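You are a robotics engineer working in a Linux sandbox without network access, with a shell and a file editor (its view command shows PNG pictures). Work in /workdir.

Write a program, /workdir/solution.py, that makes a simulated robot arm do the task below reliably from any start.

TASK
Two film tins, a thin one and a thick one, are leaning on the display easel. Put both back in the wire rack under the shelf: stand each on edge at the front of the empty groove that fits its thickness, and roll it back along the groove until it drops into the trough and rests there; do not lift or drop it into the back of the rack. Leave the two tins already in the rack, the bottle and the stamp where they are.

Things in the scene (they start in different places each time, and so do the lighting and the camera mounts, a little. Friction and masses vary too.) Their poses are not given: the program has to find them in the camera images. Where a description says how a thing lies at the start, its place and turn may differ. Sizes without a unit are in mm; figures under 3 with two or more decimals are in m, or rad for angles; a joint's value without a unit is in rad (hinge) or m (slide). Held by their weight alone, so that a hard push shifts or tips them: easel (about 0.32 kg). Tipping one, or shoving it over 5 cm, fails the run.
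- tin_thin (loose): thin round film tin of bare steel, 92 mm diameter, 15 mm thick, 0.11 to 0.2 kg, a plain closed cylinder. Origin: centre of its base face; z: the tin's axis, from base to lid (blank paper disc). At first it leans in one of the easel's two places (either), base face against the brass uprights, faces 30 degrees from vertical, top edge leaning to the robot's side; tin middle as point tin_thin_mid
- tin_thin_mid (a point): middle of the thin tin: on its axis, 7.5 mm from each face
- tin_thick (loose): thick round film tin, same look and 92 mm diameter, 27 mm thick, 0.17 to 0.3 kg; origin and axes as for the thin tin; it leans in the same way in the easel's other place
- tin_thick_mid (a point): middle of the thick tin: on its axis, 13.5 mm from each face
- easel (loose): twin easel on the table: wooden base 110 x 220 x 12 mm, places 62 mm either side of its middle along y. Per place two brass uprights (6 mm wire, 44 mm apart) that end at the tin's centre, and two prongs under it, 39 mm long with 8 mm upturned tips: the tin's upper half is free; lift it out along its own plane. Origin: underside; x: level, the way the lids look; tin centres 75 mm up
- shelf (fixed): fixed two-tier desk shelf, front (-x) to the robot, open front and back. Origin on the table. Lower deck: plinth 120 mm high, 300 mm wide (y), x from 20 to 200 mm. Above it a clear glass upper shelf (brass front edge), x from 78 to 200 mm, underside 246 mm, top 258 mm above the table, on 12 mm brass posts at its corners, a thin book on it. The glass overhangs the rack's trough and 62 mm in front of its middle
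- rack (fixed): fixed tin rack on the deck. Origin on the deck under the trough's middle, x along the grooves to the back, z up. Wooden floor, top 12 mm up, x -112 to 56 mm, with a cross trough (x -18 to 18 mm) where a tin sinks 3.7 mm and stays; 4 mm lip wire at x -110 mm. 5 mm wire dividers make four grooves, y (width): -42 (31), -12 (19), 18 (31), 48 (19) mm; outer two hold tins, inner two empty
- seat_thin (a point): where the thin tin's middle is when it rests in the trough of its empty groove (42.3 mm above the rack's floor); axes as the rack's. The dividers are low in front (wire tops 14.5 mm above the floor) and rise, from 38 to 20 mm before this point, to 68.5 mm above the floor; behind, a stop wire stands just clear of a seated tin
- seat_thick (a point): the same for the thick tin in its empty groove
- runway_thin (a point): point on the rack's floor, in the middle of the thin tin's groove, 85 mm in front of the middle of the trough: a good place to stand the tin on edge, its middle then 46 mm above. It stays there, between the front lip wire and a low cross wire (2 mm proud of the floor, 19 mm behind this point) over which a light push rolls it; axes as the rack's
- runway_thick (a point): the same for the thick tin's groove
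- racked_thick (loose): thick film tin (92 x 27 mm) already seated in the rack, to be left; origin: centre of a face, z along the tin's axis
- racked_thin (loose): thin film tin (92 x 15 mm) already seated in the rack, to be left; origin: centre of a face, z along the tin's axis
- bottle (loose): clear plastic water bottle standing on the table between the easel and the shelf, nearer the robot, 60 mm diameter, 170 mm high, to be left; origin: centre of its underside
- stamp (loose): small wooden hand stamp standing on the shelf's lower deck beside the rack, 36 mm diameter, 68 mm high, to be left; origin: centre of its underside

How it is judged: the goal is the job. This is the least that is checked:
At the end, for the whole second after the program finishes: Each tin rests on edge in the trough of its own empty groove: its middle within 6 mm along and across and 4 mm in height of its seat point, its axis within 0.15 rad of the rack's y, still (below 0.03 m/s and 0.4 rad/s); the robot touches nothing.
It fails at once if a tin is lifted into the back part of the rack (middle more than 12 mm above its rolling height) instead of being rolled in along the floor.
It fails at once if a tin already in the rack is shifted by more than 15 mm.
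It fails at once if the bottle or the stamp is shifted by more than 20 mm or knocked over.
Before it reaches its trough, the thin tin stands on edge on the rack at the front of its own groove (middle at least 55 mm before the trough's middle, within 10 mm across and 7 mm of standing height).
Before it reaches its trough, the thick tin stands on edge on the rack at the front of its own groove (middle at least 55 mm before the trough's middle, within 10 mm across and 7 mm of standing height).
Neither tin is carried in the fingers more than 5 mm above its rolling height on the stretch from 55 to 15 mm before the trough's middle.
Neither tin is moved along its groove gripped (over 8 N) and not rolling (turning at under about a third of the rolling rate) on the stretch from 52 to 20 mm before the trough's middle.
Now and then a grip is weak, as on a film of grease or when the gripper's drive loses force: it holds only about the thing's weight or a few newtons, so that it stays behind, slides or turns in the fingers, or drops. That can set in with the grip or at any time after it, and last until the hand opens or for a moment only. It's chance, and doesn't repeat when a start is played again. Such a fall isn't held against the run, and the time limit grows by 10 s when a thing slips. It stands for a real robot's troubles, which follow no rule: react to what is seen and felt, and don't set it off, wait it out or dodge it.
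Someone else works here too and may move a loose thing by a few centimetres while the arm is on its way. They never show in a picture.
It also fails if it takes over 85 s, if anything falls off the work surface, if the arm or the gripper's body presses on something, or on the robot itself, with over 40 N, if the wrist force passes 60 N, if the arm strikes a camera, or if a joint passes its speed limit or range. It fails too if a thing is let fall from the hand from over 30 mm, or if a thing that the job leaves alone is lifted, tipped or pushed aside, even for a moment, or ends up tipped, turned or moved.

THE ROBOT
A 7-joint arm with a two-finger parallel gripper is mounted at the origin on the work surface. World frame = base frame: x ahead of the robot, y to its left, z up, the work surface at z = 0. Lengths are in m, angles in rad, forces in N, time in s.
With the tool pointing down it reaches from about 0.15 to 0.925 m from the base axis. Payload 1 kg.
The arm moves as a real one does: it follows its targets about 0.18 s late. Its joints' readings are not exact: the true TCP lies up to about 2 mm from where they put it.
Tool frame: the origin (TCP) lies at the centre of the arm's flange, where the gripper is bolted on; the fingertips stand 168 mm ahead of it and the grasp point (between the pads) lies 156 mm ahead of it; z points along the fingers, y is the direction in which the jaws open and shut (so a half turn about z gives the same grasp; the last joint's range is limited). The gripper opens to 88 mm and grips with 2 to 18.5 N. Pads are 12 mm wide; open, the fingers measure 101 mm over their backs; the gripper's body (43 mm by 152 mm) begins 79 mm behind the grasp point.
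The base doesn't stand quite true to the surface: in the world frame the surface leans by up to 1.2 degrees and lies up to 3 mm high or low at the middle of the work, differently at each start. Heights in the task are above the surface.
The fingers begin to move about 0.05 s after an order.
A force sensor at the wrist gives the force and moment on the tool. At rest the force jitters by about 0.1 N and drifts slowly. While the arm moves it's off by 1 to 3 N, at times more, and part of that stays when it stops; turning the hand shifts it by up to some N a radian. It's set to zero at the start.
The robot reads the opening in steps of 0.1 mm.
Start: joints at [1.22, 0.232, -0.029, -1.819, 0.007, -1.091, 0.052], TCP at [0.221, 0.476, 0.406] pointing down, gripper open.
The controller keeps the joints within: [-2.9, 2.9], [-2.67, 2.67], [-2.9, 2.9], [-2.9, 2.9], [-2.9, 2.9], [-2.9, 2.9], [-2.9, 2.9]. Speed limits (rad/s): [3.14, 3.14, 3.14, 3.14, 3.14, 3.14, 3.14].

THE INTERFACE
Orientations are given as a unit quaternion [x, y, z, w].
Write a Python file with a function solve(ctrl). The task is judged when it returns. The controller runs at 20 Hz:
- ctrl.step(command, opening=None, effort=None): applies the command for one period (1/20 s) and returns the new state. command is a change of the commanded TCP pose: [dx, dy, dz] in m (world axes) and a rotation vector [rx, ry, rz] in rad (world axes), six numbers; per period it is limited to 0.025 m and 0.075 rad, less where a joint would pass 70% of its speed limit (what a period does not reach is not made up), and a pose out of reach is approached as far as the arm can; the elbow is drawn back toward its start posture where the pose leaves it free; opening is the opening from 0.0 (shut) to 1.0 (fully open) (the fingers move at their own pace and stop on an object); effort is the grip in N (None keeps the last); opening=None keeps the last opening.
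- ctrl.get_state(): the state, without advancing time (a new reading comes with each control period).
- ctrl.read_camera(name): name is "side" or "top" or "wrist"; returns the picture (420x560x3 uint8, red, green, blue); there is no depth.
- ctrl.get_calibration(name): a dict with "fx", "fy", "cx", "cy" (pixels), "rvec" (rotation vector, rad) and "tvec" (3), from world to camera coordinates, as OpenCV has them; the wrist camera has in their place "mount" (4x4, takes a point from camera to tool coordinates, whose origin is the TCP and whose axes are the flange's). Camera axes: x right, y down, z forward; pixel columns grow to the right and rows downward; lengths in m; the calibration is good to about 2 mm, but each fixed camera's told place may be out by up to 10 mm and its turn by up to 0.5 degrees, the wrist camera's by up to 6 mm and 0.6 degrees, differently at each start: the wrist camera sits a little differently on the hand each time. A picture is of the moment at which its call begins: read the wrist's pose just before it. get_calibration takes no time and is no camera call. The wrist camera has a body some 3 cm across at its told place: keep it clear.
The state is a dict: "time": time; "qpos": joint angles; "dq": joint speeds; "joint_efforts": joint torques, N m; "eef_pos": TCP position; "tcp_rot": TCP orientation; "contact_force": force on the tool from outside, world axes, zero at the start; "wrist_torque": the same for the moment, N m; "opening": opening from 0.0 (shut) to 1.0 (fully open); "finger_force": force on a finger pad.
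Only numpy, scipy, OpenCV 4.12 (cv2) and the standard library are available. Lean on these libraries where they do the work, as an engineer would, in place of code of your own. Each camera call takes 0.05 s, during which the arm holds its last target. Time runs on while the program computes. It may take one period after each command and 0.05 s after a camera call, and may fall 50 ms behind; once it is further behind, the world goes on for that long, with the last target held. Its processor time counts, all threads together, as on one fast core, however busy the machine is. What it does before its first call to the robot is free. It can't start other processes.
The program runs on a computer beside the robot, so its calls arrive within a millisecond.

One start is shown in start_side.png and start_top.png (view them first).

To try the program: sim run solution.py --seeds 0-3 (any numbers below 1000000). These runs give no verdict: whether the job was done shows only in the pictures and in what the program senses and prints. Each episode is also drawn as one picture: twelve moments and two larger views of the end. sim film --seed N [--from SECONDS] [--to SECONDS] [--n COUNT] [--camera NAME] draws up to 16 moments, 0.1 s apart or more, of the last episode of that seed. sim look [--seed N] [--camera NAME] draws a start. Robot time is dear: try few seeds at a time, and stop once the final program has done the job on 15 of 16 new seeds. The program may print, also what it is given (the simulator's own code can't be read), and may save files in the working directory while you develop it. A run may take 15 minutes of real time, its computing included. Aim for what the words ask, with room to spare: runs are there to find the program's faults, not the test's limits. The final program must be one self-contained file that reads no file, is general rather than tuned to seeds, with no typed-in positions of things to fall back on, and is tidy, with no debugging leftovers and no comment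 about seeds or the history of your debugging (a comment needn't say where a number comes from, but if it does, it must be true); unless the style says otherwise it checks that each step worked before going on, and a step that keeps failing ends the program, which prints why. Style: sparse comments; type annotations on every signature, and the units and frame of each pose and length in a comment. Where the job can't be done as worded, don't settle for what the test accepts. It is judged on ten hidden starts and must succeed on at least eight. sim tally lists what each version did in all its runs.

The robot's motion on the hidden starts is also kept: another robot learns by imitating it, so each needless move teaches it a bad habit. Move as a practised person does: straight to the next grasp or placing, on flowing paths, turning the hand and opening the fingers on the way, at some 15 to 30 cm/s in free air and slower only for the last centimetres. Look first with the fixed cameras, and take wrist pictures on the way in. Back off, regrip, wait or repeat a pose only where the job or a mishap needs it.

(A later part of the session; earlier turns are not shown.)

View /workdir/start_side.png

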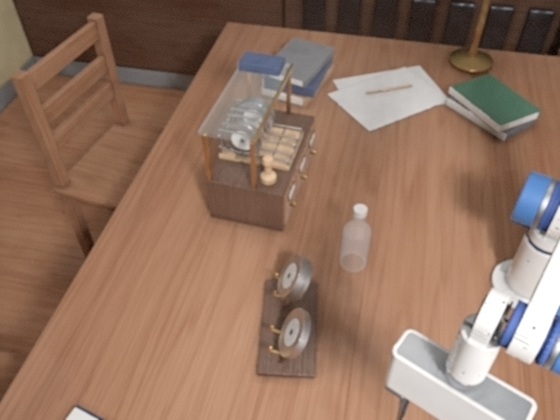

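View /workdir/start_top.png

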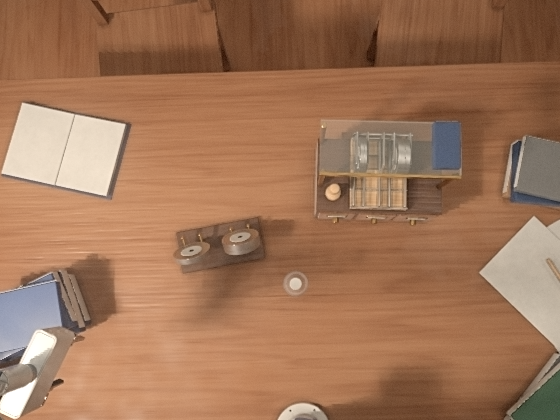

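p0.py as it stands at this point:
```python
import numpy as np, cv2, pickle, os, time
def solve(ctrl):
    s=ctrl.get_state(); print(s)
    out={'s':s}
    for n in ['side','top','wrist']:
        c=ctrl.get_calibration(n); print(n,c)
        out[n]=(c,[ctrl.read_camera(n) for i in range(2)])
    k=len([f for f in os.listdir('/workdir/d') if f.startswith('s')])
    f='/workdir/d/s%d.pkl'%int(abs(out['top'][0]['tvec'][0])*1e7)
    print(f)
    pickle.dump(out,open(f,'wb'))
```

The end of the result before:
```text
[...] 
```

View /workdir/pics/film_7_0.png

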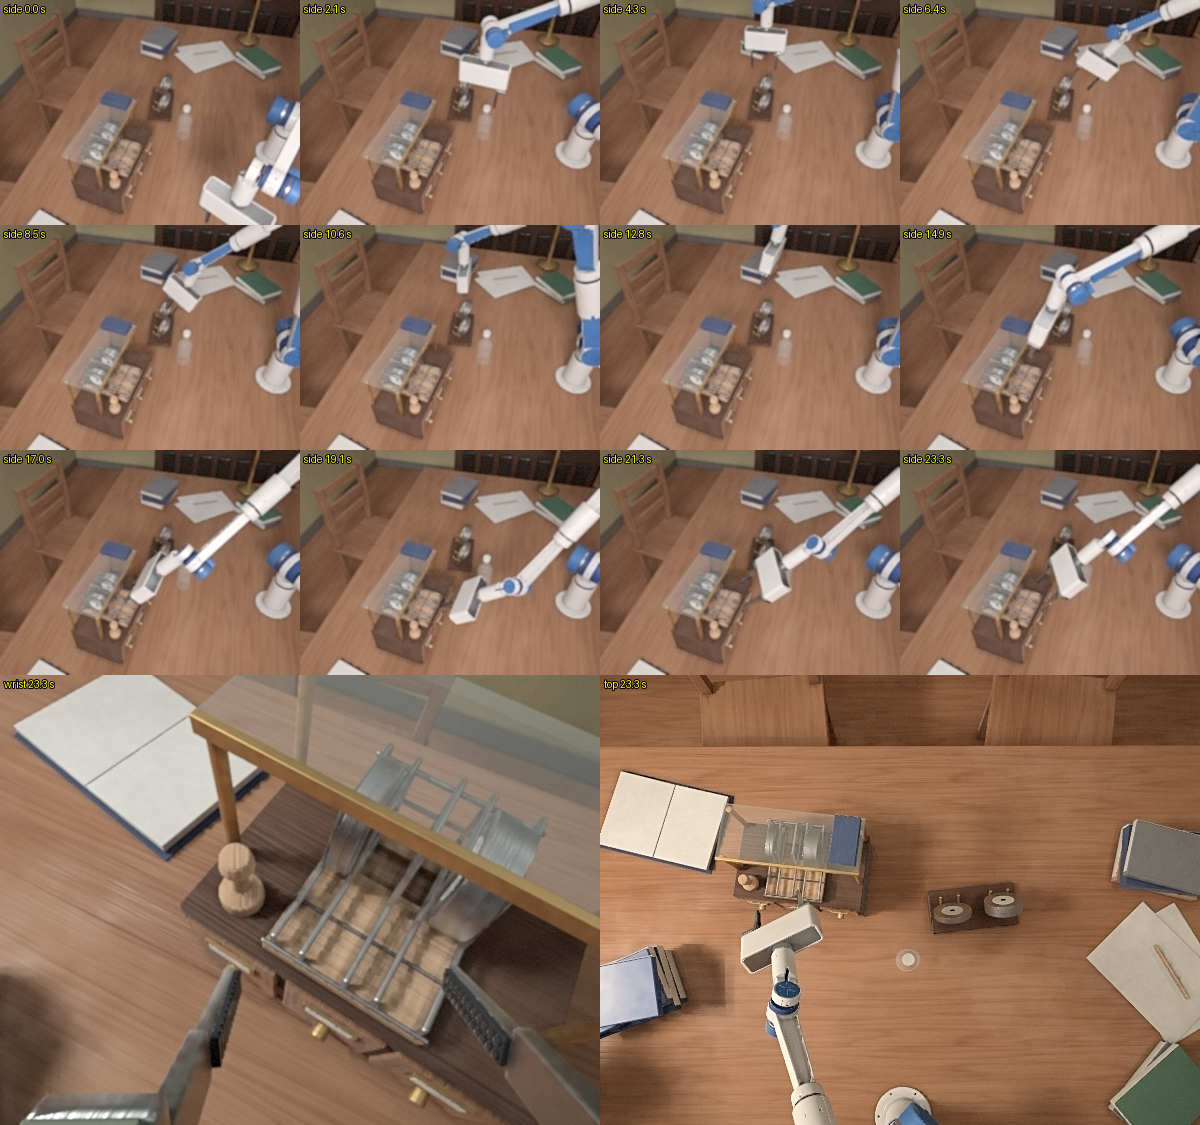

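```bash
cd /workdir; cat > p0.py <<'E'
import numpy as np, pickle
def solve(ctrl):
    out={'s':ctrl.get_state()}
    for n in ['side','top','wrist']:
        out[n]=(ctrl.get_calibration(n),[ctrl.read_camera(n)])
    f='/workdir/d/s%d.pkl'%int(abs(out['top'][0]['tvec'][0])*1e7)
    print(f)
    pickle.dump(out,open(f,'wb'))
E
sim run p0.py --seeds 6-29 > o.txt; i=6; for f in $(grep -o '/workdir/d/s.*pkl' o.txt); do mv $f d/start$i.pkl; i=$((i+1)); done
cat > v3.py <<'E'
import pickle,cv2,numpy as np
D=[pickle.load(open(f'd/start{i}.pkl','rb')) for i in range(30)]
im=[d['top'][1][0][90:320,80:480,::-1] for d in D[6:]]
cv2.imwrite('pics/top.png',np.vstack([np.hstack(im[i:i+4]) for i in range(0,24,4)]))
log,pics=pickle.load(open('d/fly0.pkl','rb'))
im={t:i for t,s,i in pics}
rows=[]
for a in [im['e1'],im['e3'],im['r1'],D[0]['top'][1][0]]:
    r,g,b=cv2.split(np.log(cv2.GaussianBlur(a.astype('f4'),(0,0),.8)+12))
    rows.append(np.hstack([np.clip(x,0,255).astype('u1') for x in [(r-3)*100,(2*g-r-b)*350+100,(b-r)*300+230]]))
cv2.imwrite('pics/a.png',np.vstack(rows))
cv2.imwrite('pics/b.png',np.vstack([cv2.resize(a[250:420,130:530,::-1],None,fx=4,fy=4,interpolation=cv2.INTER_CUBIC) for a in [D[3]['wrist'][1][0],im['e4']]]))
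E
python3 v3.py
```

View /workdir/pics/top.png

View /workdir/pics/a.png

View /workdir/pics/b.png

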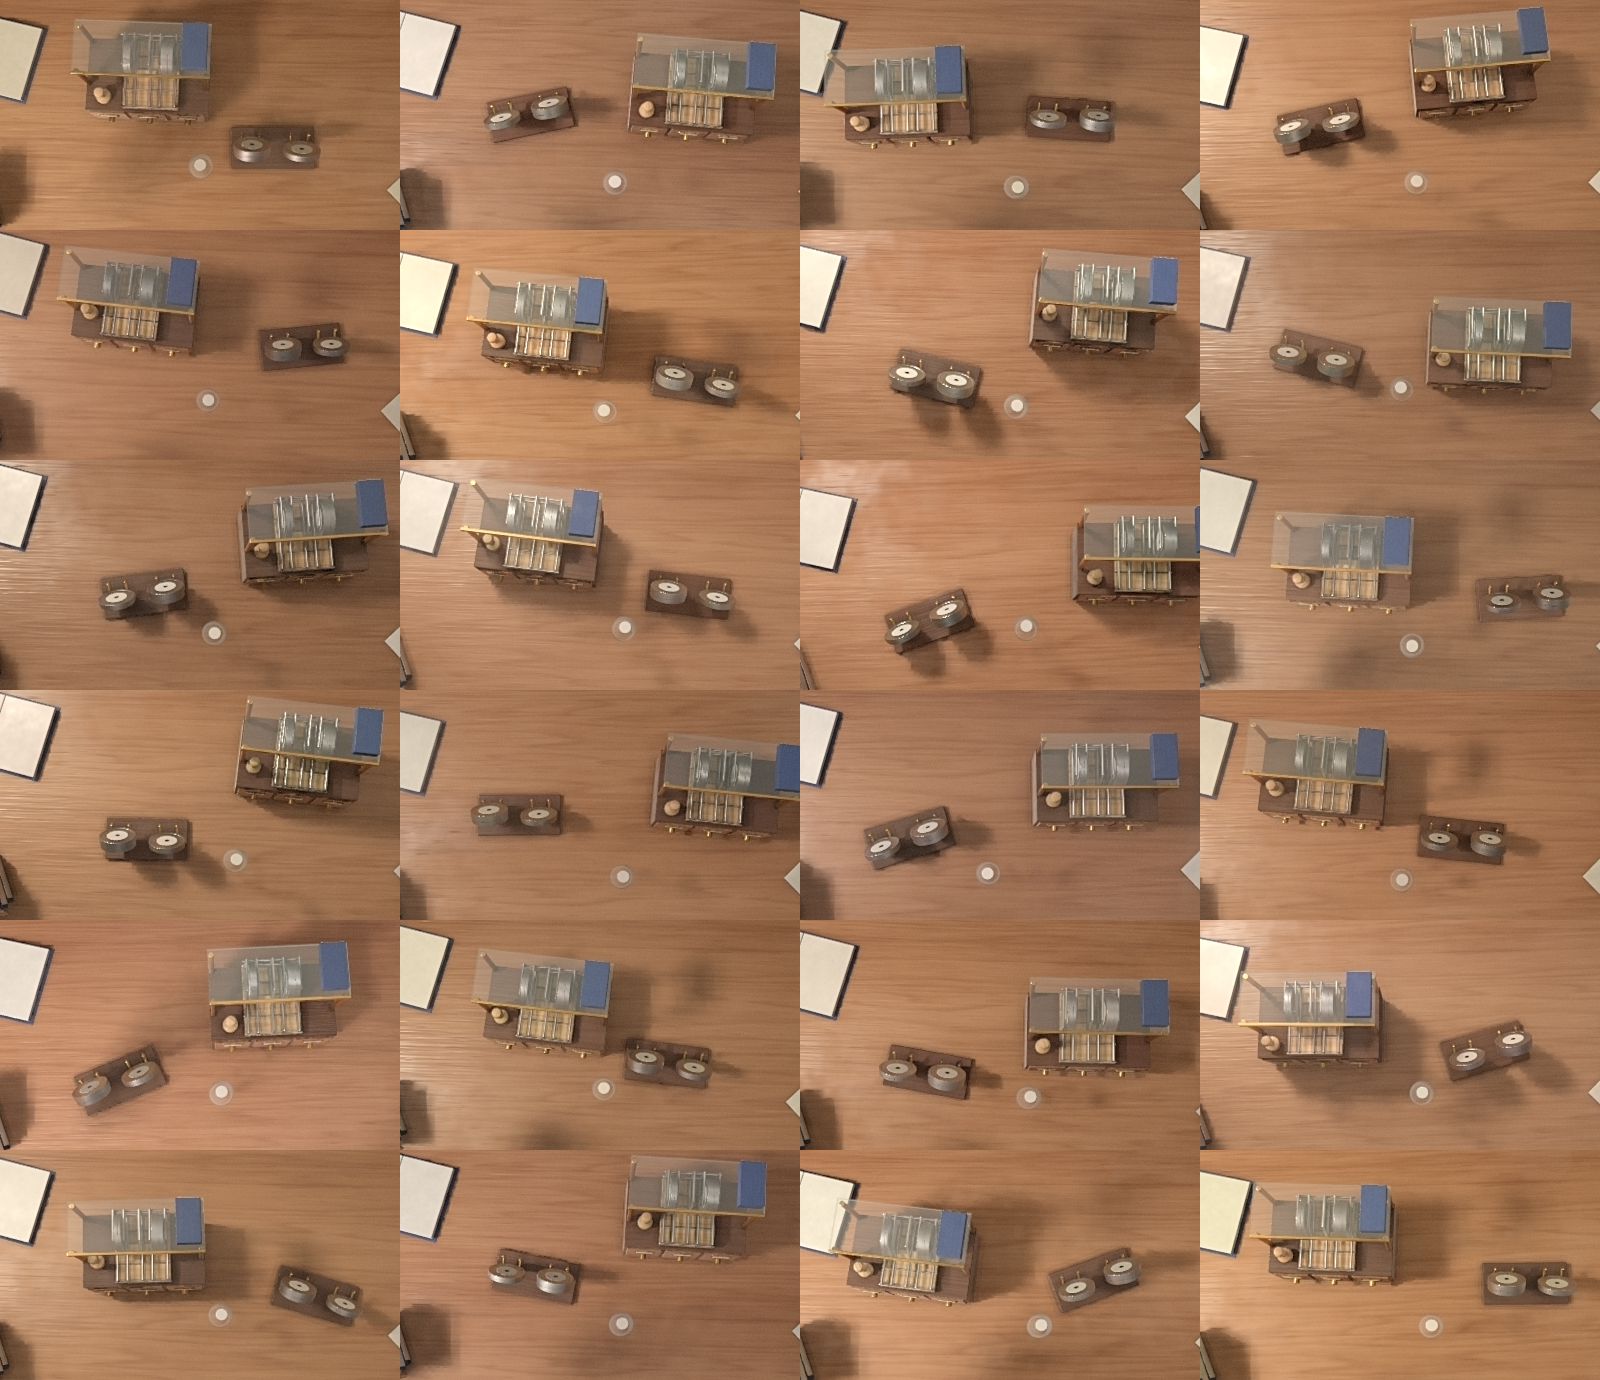

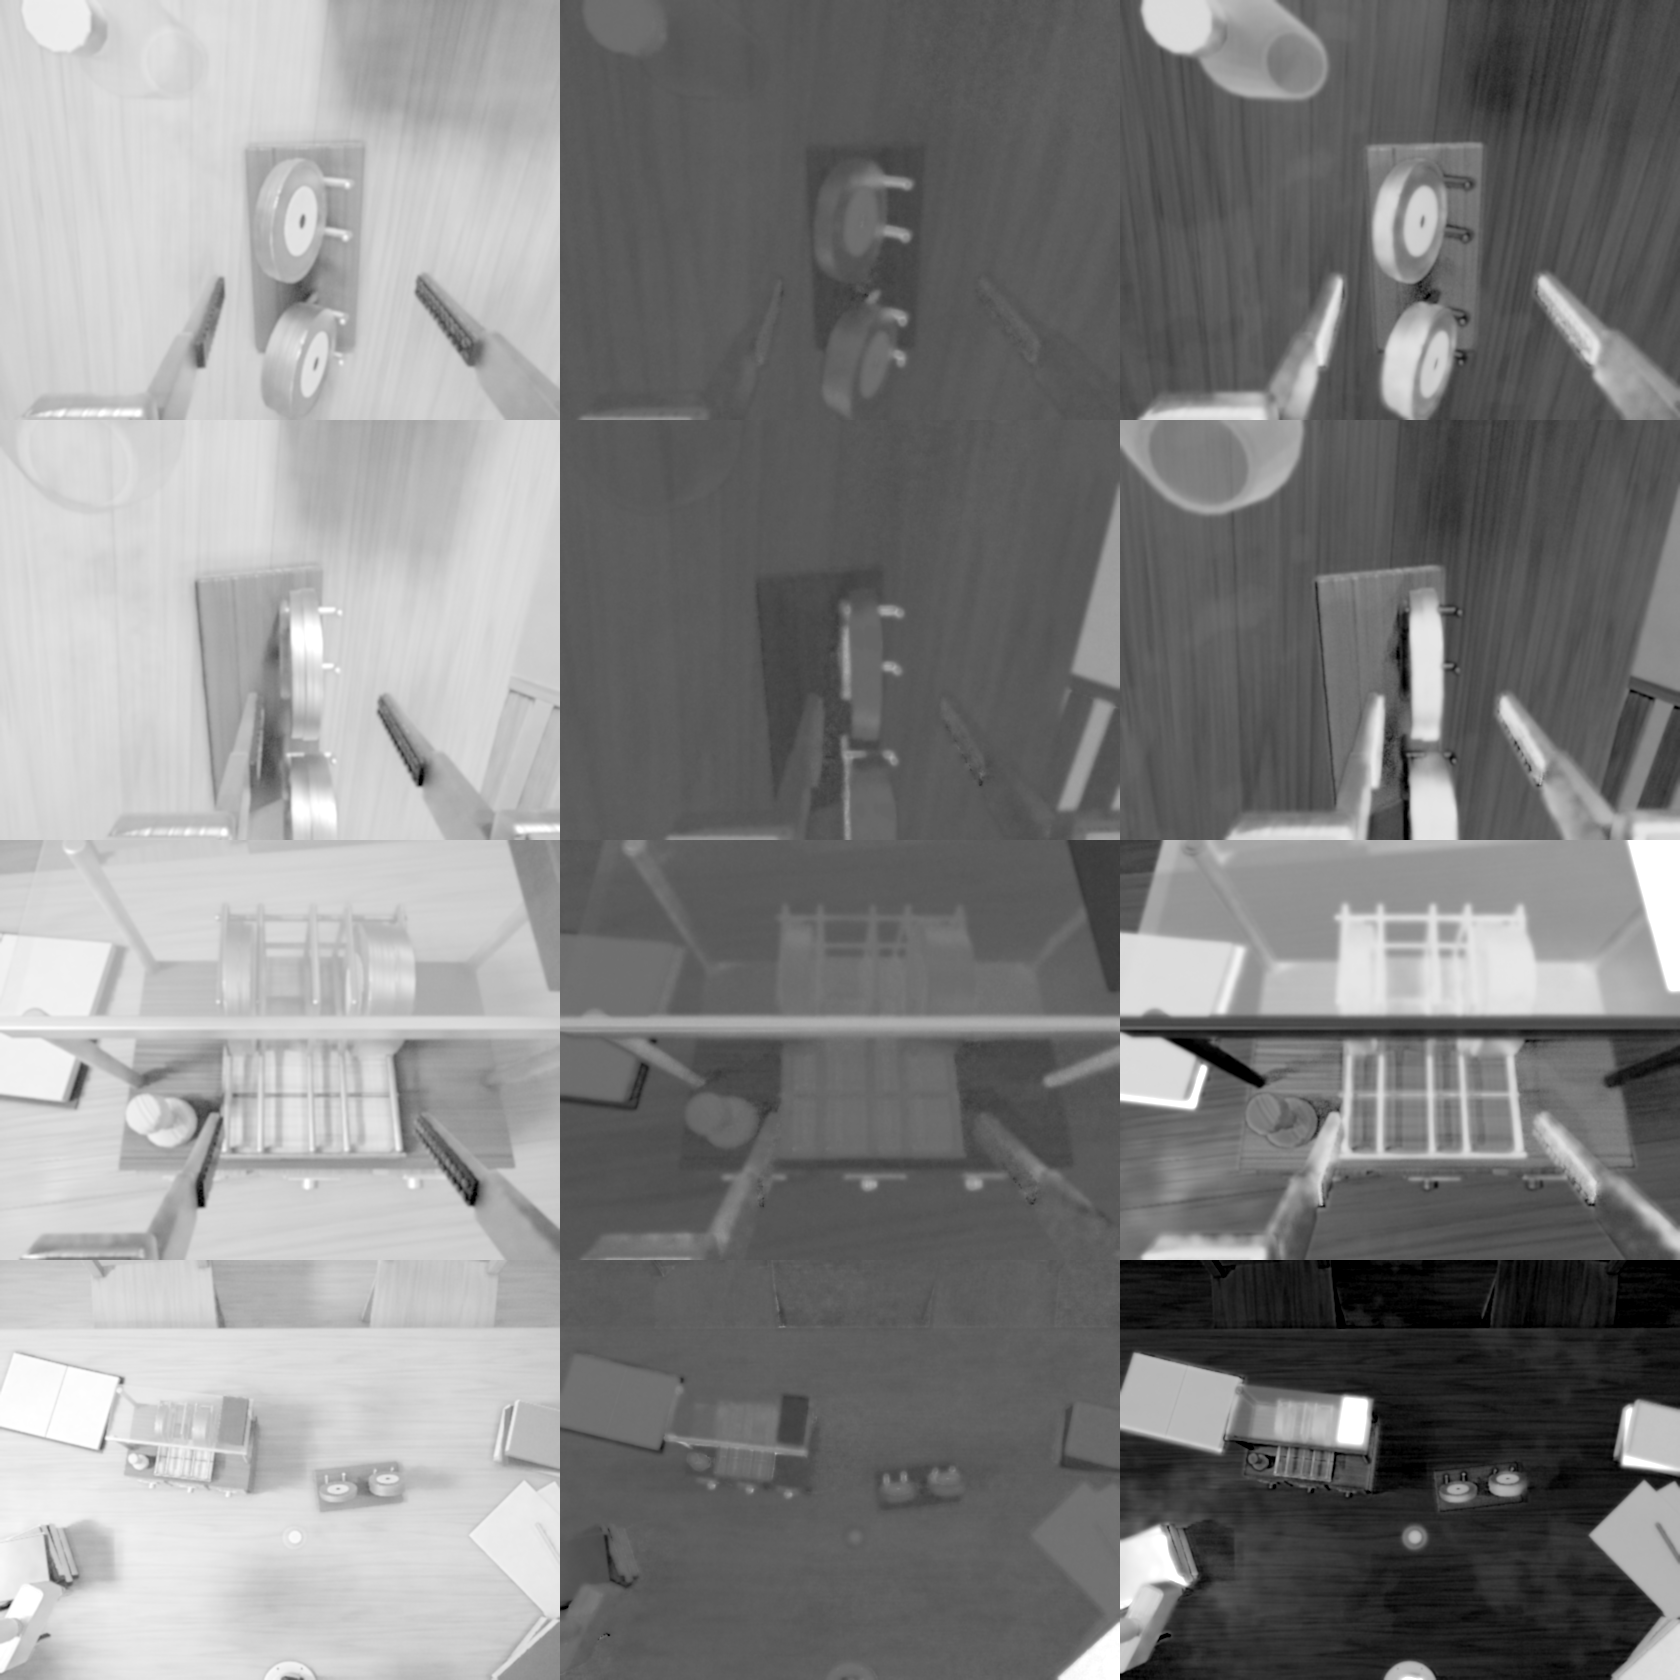

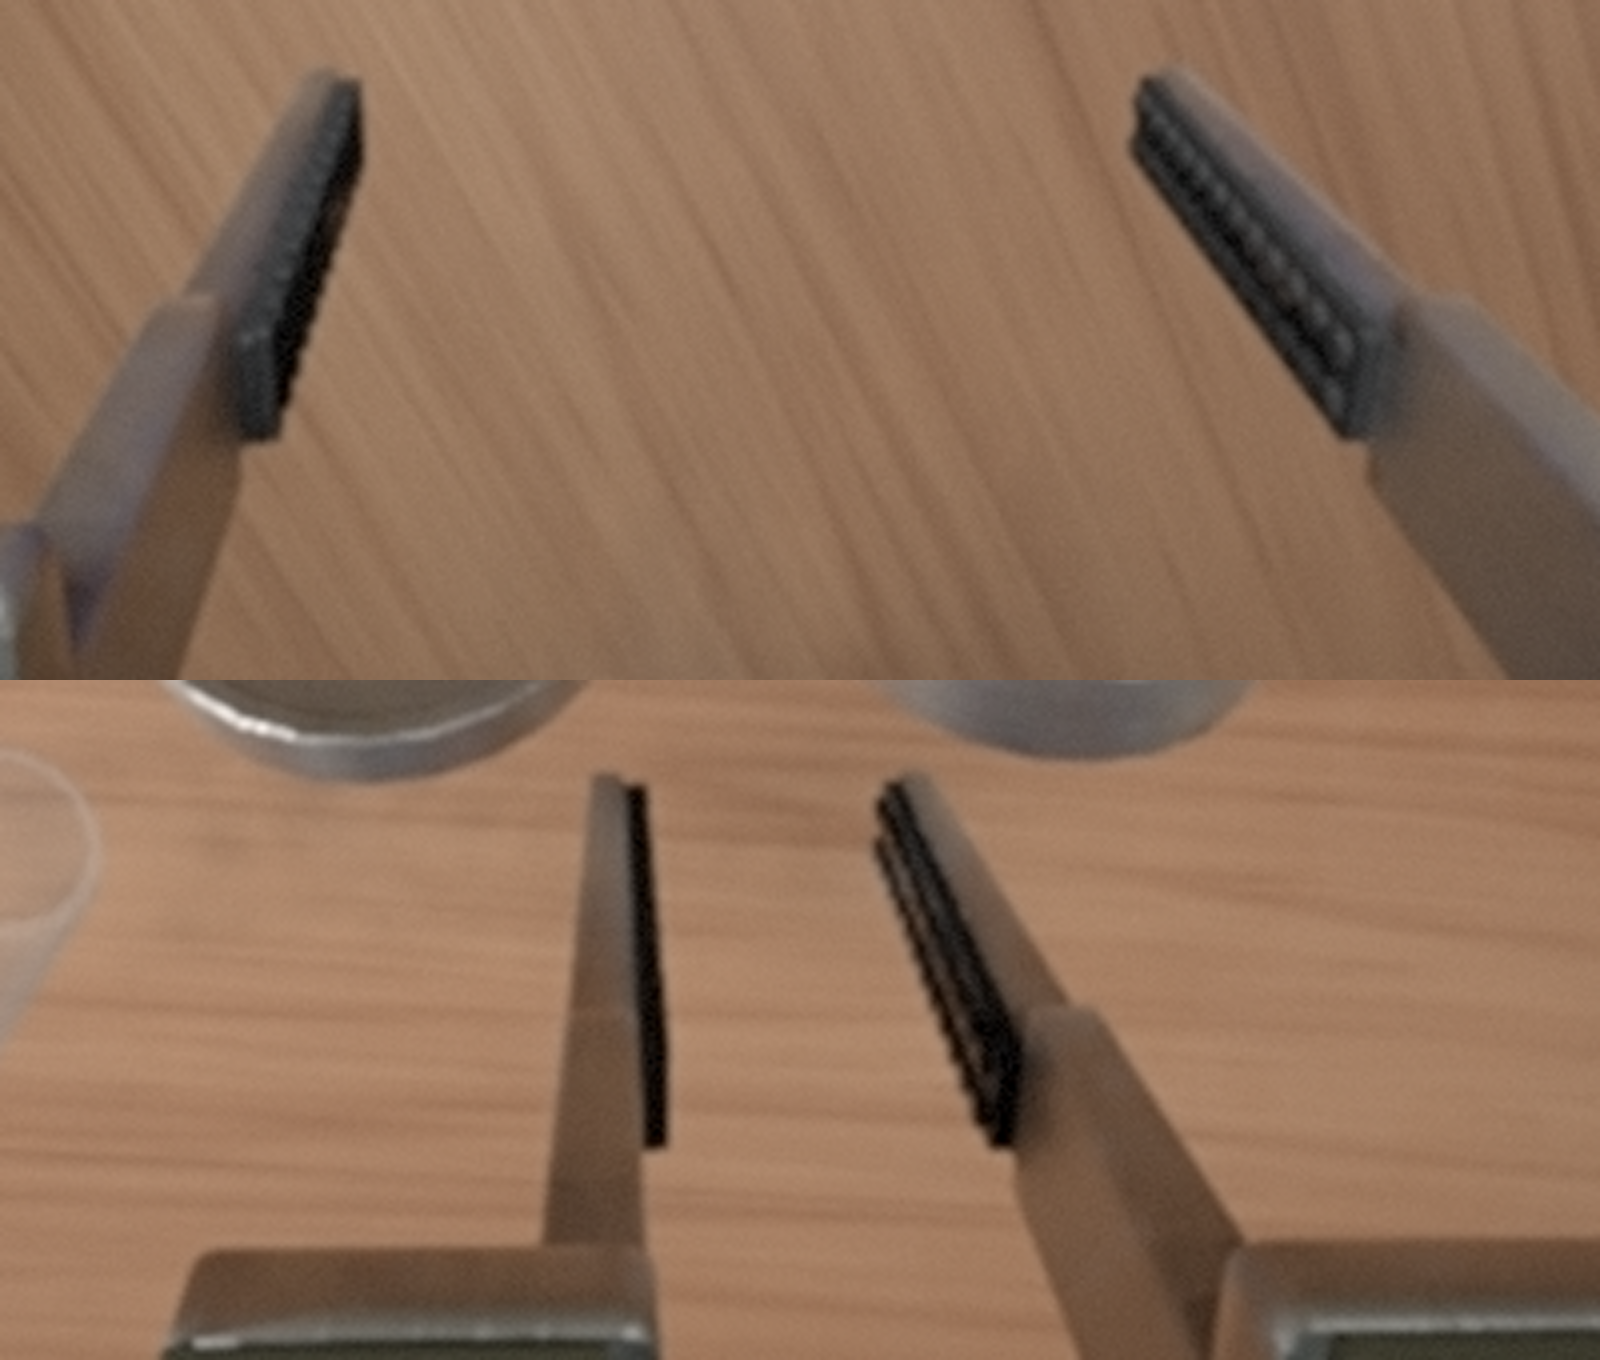

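```bash
cd /workdir; cat > m.py <<'E'
import pickle,numpy as np,cv2
from scipy.spatial.transform import Rotation as R
from scipy.optimize import least_squares
np.set_printoptions(suppress=True,precision=2,linewidth=150)
c=pickle.load(open('d/start0.pkl','rb'))['wrist'][0]
log,pics=pickle.load(open('d/fly0.pkl','rb'))
def T(v): 
    M=np.eye(4);M[:3,:3]=R.from_rotvec(v[3:]).as_matrix();M[:3,3]=v[:3];return M
F={t:T(np.r_[s['eef_pos'],R.from_quat(s['tcp_rot']).as_rotvec()]) for t,s,i in pics}
def pr(C,p):
    q=np.linalg.inv(C)@np.r_[p[:3],1]; return np.array([c['fx']*q[0]/q[2]+c['cx'],c['fy']*q[1]/q[2]+c['cy']])
def px(u,v): return np.array([((u+.5)/1.19-.5)%560,((v+.5)/1.19-.5)%420])
obs={'thin':[('e0',348,217),('e1',1026,263),('e4',935,754),('e5',1587,781)],'thick':[('e0',360,337),('e1',1042,433),('e4',1137,735),('e5',1813,771)],
'b++':[('e0',402,158),('e1',1099,168),('e2',1708,164),('e3',383,671),('e4',879,649),('e5',1506,616)],
'b-+':[('e0',303,160),('e1',959,172),('e2',1589,174),('e3',236,686)],
'b+-':[('e0',397,343),('e1',1091,418),('e4',1169,643),('e5',1877,607)],
'tip+':[('e1',1080,218),('e2',1722,208),('e3',403,728),('e4',901,686),('e5',1538,699)],
'lipL':[('r0',276,295),('r2',1568,414),('r3',238,801),('r4',923,780),('r5',1626,797)],
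'lipR':[('r0',443,294),('r1',1149,374),('r2',1856,414),('r3',520,801),('r4',1146,781),('r5',1811,900)],
'deckL':[('r0',189,304),('r1',808,392),('r2',1421,435),('r3',90,830),('r4',802,809)],
'deckR':[('r0',540,302),('r1',1279,390),('r4',1284,810)],
'brassL':[('r0',97,216),('r4',748,532),('r5',1545,540)],
}
K=list(obs)
def res(x):
    M=T(np.r_[x[:3],0,0,0])@c['mount']@T(np.r_[0,0,0,x[3:6]])
    return np.concatenate([pr(F[t]@M,x[6+3*i:9+3*i])-px(u,v) for i,k in enumerate(K) for t,u,v in obs[k]]+[x[:3]/.004,x[3:6]/.006])
r=least_squares(res,np.r_[np.zeros(6),np.ravel([[.5,-.15,.05] if i<6 else [.5,.25,.13] for i in range(len(K))])],loss='soft_l1')
print(r.x[:6]*1e3,r.fun.std()); P=dict(zip(K,r.x[6:].reshape(-1,3)*1e3))
for k in K: print(k,P[k])
y=P['b++']-P['b+-'];x=P['b++']-P['b-+'];print(np.linalg.norm(x),np.linalg.norm(y));y/=np.linalg.norm(y);z=np.cross(x,y);z/=np.linalg.norm(z);A=np.array([np.cross(y,z),y,z]);o=(P['b-+']+P['b+-'])/2-12*z;print(z*100)
for k in K[:6]: print(k,A@(P[k]-o))
y=P['deckL']-P['deckR'];y/=np.linalg.norm(y);x=np.cross(y,z);A=np.array([x,y,np.cross(x,y)]);o=(P['deckL']+P['deckR'])/2+120*x
for k in K[6:]: print(k,A@(P[k]-o))
M=T(np.r_[r.x[:3],0,0,0])@c['mount']@T(np.r_[0,0,0,r.x[3:6]])
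for u,v,x in [(646,786,6),(628,786,6),(667,1148,-6),(644,1148,-6),(878,790,6),(898,782,6),(873,850,-6),(990,1148,-6),(1013,1148,-6),(1035,1008,10),(1095,1008,10),(640,1248,10),(200,1252,10),(592,775,6)]:
    d=M[:3,:3]@[(130+(u+.5)/4-.5-c['cx'])/c['fx'],(250+(v-680+.5)/4-.5-c['cy'])/c['fx'],1]; print((M[:3,3]+d*(x/1e3-M[0,3])/d[0])*1e3)
E
python3 m.py
cat > k2.py <<'E'
import pickle,numpy as np
from scipy.spatial.transform import Rotation as R
np.set_printoptions(suppress=True,precision=3,linewidth=150)
log,pics=pickle.load(open('d/fly0.pkl','rb'))
AX=np.array([[0,0,1],[0,1,0],[0,0,1],[0,-1,0],[0,0,1],[0,-1,0],[0,0,1.]]);L=[.2942,0,.4604,0,.4234,0,.1193]
def fk(q):
    p=np.zeros(3);M=np.eye(3);o=[];a=[]
    for i in range(7):
        o.append(p);a.append(M@AX[i]);M=M@R.from_rotvec(AX[i]*q[i]).as_matrix();p=p+M[:,2]*L[i]
    return p,M@np.diag([-1,-1,1]),np.r_[np.cross(a,p-np.array(o)).T,np.array(a).T]
q0=log[0][2]['qpos'];print(fk(q0)[0],log[0][2]['eef_pos'])
for l in log[::12]:
    q=l[2]['qpos'];n=np.linalg.svd(fk(q)[2])[2][-1];print(round(l[2]['time'],2),q,round(n@(q0-q)*np.sign(n[2]),3))
t=np.array([l[2]['time'] for l in log]);C=np.array([l[0] for l in log]);P=np.array([l[2]['eef_pos'] for l in log])
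k=np.round(t*20).astype(int);full=C[np.clip(np.searchsorted(k,np.arange(k[-1]+1),'right')-1,0,None)]
ok=(k>14)&(t<20);A=np.stack([(full[k[ok]-j]-full[k[ok]]).ravel() for j in range(1,10)],1);b=(P-C)[ok].ravel()
from scipy.optimize import nnls
w=nnls(A,b)[0];print(w,w.sum(),(A@w-b).std()*1e3,abs(A@w-b).max()*1e3)
E
python3 k2.py
```

```text
[-0.15 -2.48  2.94  8.63  1.62  4.22] 1.2352212695165141
thin [ 492.79 -122.1    84.26]
thick [ 517.12 -242.98   88.77]
b++ [548.11 -65.53   9.93]
b-+ [441.62 -77.65  13.32]
b+- [ 573.36 -282.11   11.54]
tip+ [529.27 -95.05  60.14]
lipL [526.01 316.94 138.88]
lipR [511.11 183.34 138.14]
deckL [524.94 392.28 124.55]
deckR [492.37  98.05 121.3 ]
brassL [584.62 386.15 262.18]
107.23582297862664 218.05032541436006
[ 3.05  1.1  99.95]
thin [-10.19  58.57  83.98]
thick [ -0.14 -64.35  87.9 ]
b++ [ 53.62 108.89  12.  ]
b-+ [-53.62 109.16  12.  ]
b+- [  53.62 -109.16   12.  ]
tip+ [29.91 81.39 61.29]
lipL [-111.02   73.42   15.41]
lipR [-111.15  -61.01   16.14]
deckL [-119.92  148.02    0.  ]
deckR [-119.92 -148.02    0.  ]
brassL [-63.98 150.   139.26]
[  6.   -13.22 161.64]
[  6.   -15.2  161.67]
[ -6.   -12.84 119.63]
[ -6.   -14.76 119.65]
[  6.    12.12 160.39]
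[  6.    14.71 162.28]
[ -6.    13.76 168.67]
[ -6.    14.08 119.41]
[ -6.    15.99 119.39]
[ 10.    15.45 115.88]
[ 10.    20.1  115.84]
[ 10.   -15.96  92.23]
[ 10.   -42.87  92.12]
[  6.   -19.18 164.39]
[0.176 0.447 0.427] [0.221 0.476 0.405]
0.05 [ 1.22   0.232 -0.029 -1.82   0.008 -1.091  0.052] 0.0
0.65 [ 1.186  0.191 -0.048 -1.86   0.01  -1.091 -0.031] 0.006
1.25 [ 1.056  0.07  -0.137 -1.961  0.011 -1.11  -0.351] -0.011
1.85 [ 0.829 -0.007 -0.305 -1.986 -0.001 -1.164 -0.885] -0.088
2.45 [ 0.524  0.064 -0.44  -1.866  0.032 -1.216 -1.475] -0.095
3.05 [ 0.248  0.172 -0.434 -1.724  0.078 -1.261 -1.843] -0.05
3.65 [ 0.135  0.193 -0.36  -1.688  0.072 -1.275 -1.908] -0.139
4.3 [ 0.076  0.221 -0.296 -1.782  0.072 -1.146 -1.909] -0.171
4.9 [ 0.022  0.295 -0.239 -1.889  0.086 -0.967 -1.922] -0.079
5.55 [-0.047  0.139 -0.214 -2.093  0.196 -0.691 -2.066] -0.348
6.15 [-0.158 -0.003 -0.209 -2.289  0.554 -0.439 -2.49 ] -0.859
6.8 [-0.205  0.086 -0.156 -2.292  0.712 -0.368 -2.646] -0.436
7.4 [-0.271  0.147 -0.081 -2.292  0.819 -0.318 -2.753] -0.149
8.05 [-0.175  0.151 -0.144 -2.273  0.615 -0.313 -2.383] 0.005
8.65 [ 0.133  0.225 -0.414 -2.131  0.219 -0.489 -1.429] 0.149
9.25 [ 0.152  0.331 -0.486 -1.926  0.178 -0.816 -0.822] 0.04
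9.85 [ 0.065  0.373 -0.441 -1.826  0.188 -0.979 -0.562] -0.103
10.5 [ 0.003  0.362 -0.361 -1.823  0.142 -0.998 -0.511] -0.247
11.1 [-0.036  0.679 -0.253 -1.493 -0.011 -1.443 -0.367] -0.262
11.75 [-0.07   0.681 -0.196 -1.48  -0.046 -1.474 -0.331] -0.36
12.35 [-0.024  0.279 -0.21  -1.73   0.031 -1.183 -0.201] -0.558
12.95 [ 0.005  0.07  -0.197 -1.846  0.035 -1.029 -0.097] -0.699
13.6 [ 0.01   0.05  -0.15  -1.866  0.015 -1.018 -0.032] -0.746
14.2 [ 0.196  0.017  0.012 -1.914 -0.094 -0.976  0.363] -0.754
14.85 [ 0.41   0.092  0.142 -1.854 -0.231 -0.975  0.769] -0.747
15.45 [ 0.493  0.13   0.126 -1.816 -0.259 -0.984  0.847] -0.71
16.1 [ 0.608  0.142  0.048 -1.977 -0.524 -0.736  1.115] -0.661
16.7 [ 0.721  0.176 -0.049 -2.086 -0.798 -0.579  1.4  ] -0.631
17.35 [ 0.755  0.263 -0.124 -2.097 -0.878 -0.484  1.484] -0.732
18.0 [ 0.794  0.291 -0.177 -2.095 -0.886 -0.451  1.497] -0.74
18.6 [ 1.106  0.32  -0.405 -2.267 -1.514 -0.443  2.242] 0.12
19.25 [ 1.077  0.307 -0.355 -2.297 -1.608 -0.491  2.345] 0.227
19.85 [ 1.176  0.315 -0.266 -2.441 -1.86  -0.853  2.742] 0.434
20.5 [ 1.133  0.292 -0.233 -2.45  -1.894 -0.839  2.718] 0.404
21.1 [ 0.932  0.091 -0.358 -2.345 -1.897 -0.212  2.063] 0.48
21.7 [ 0.824  0.067 -0.254 -2.269 -0.897 -0.141  0.958] -0.481
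[0.098 0.245 0.273 0.199 0.115 0.023 0.    0.    0.057] 1.0087388215904203 0.7706237578413788 3.0709695364023113
```

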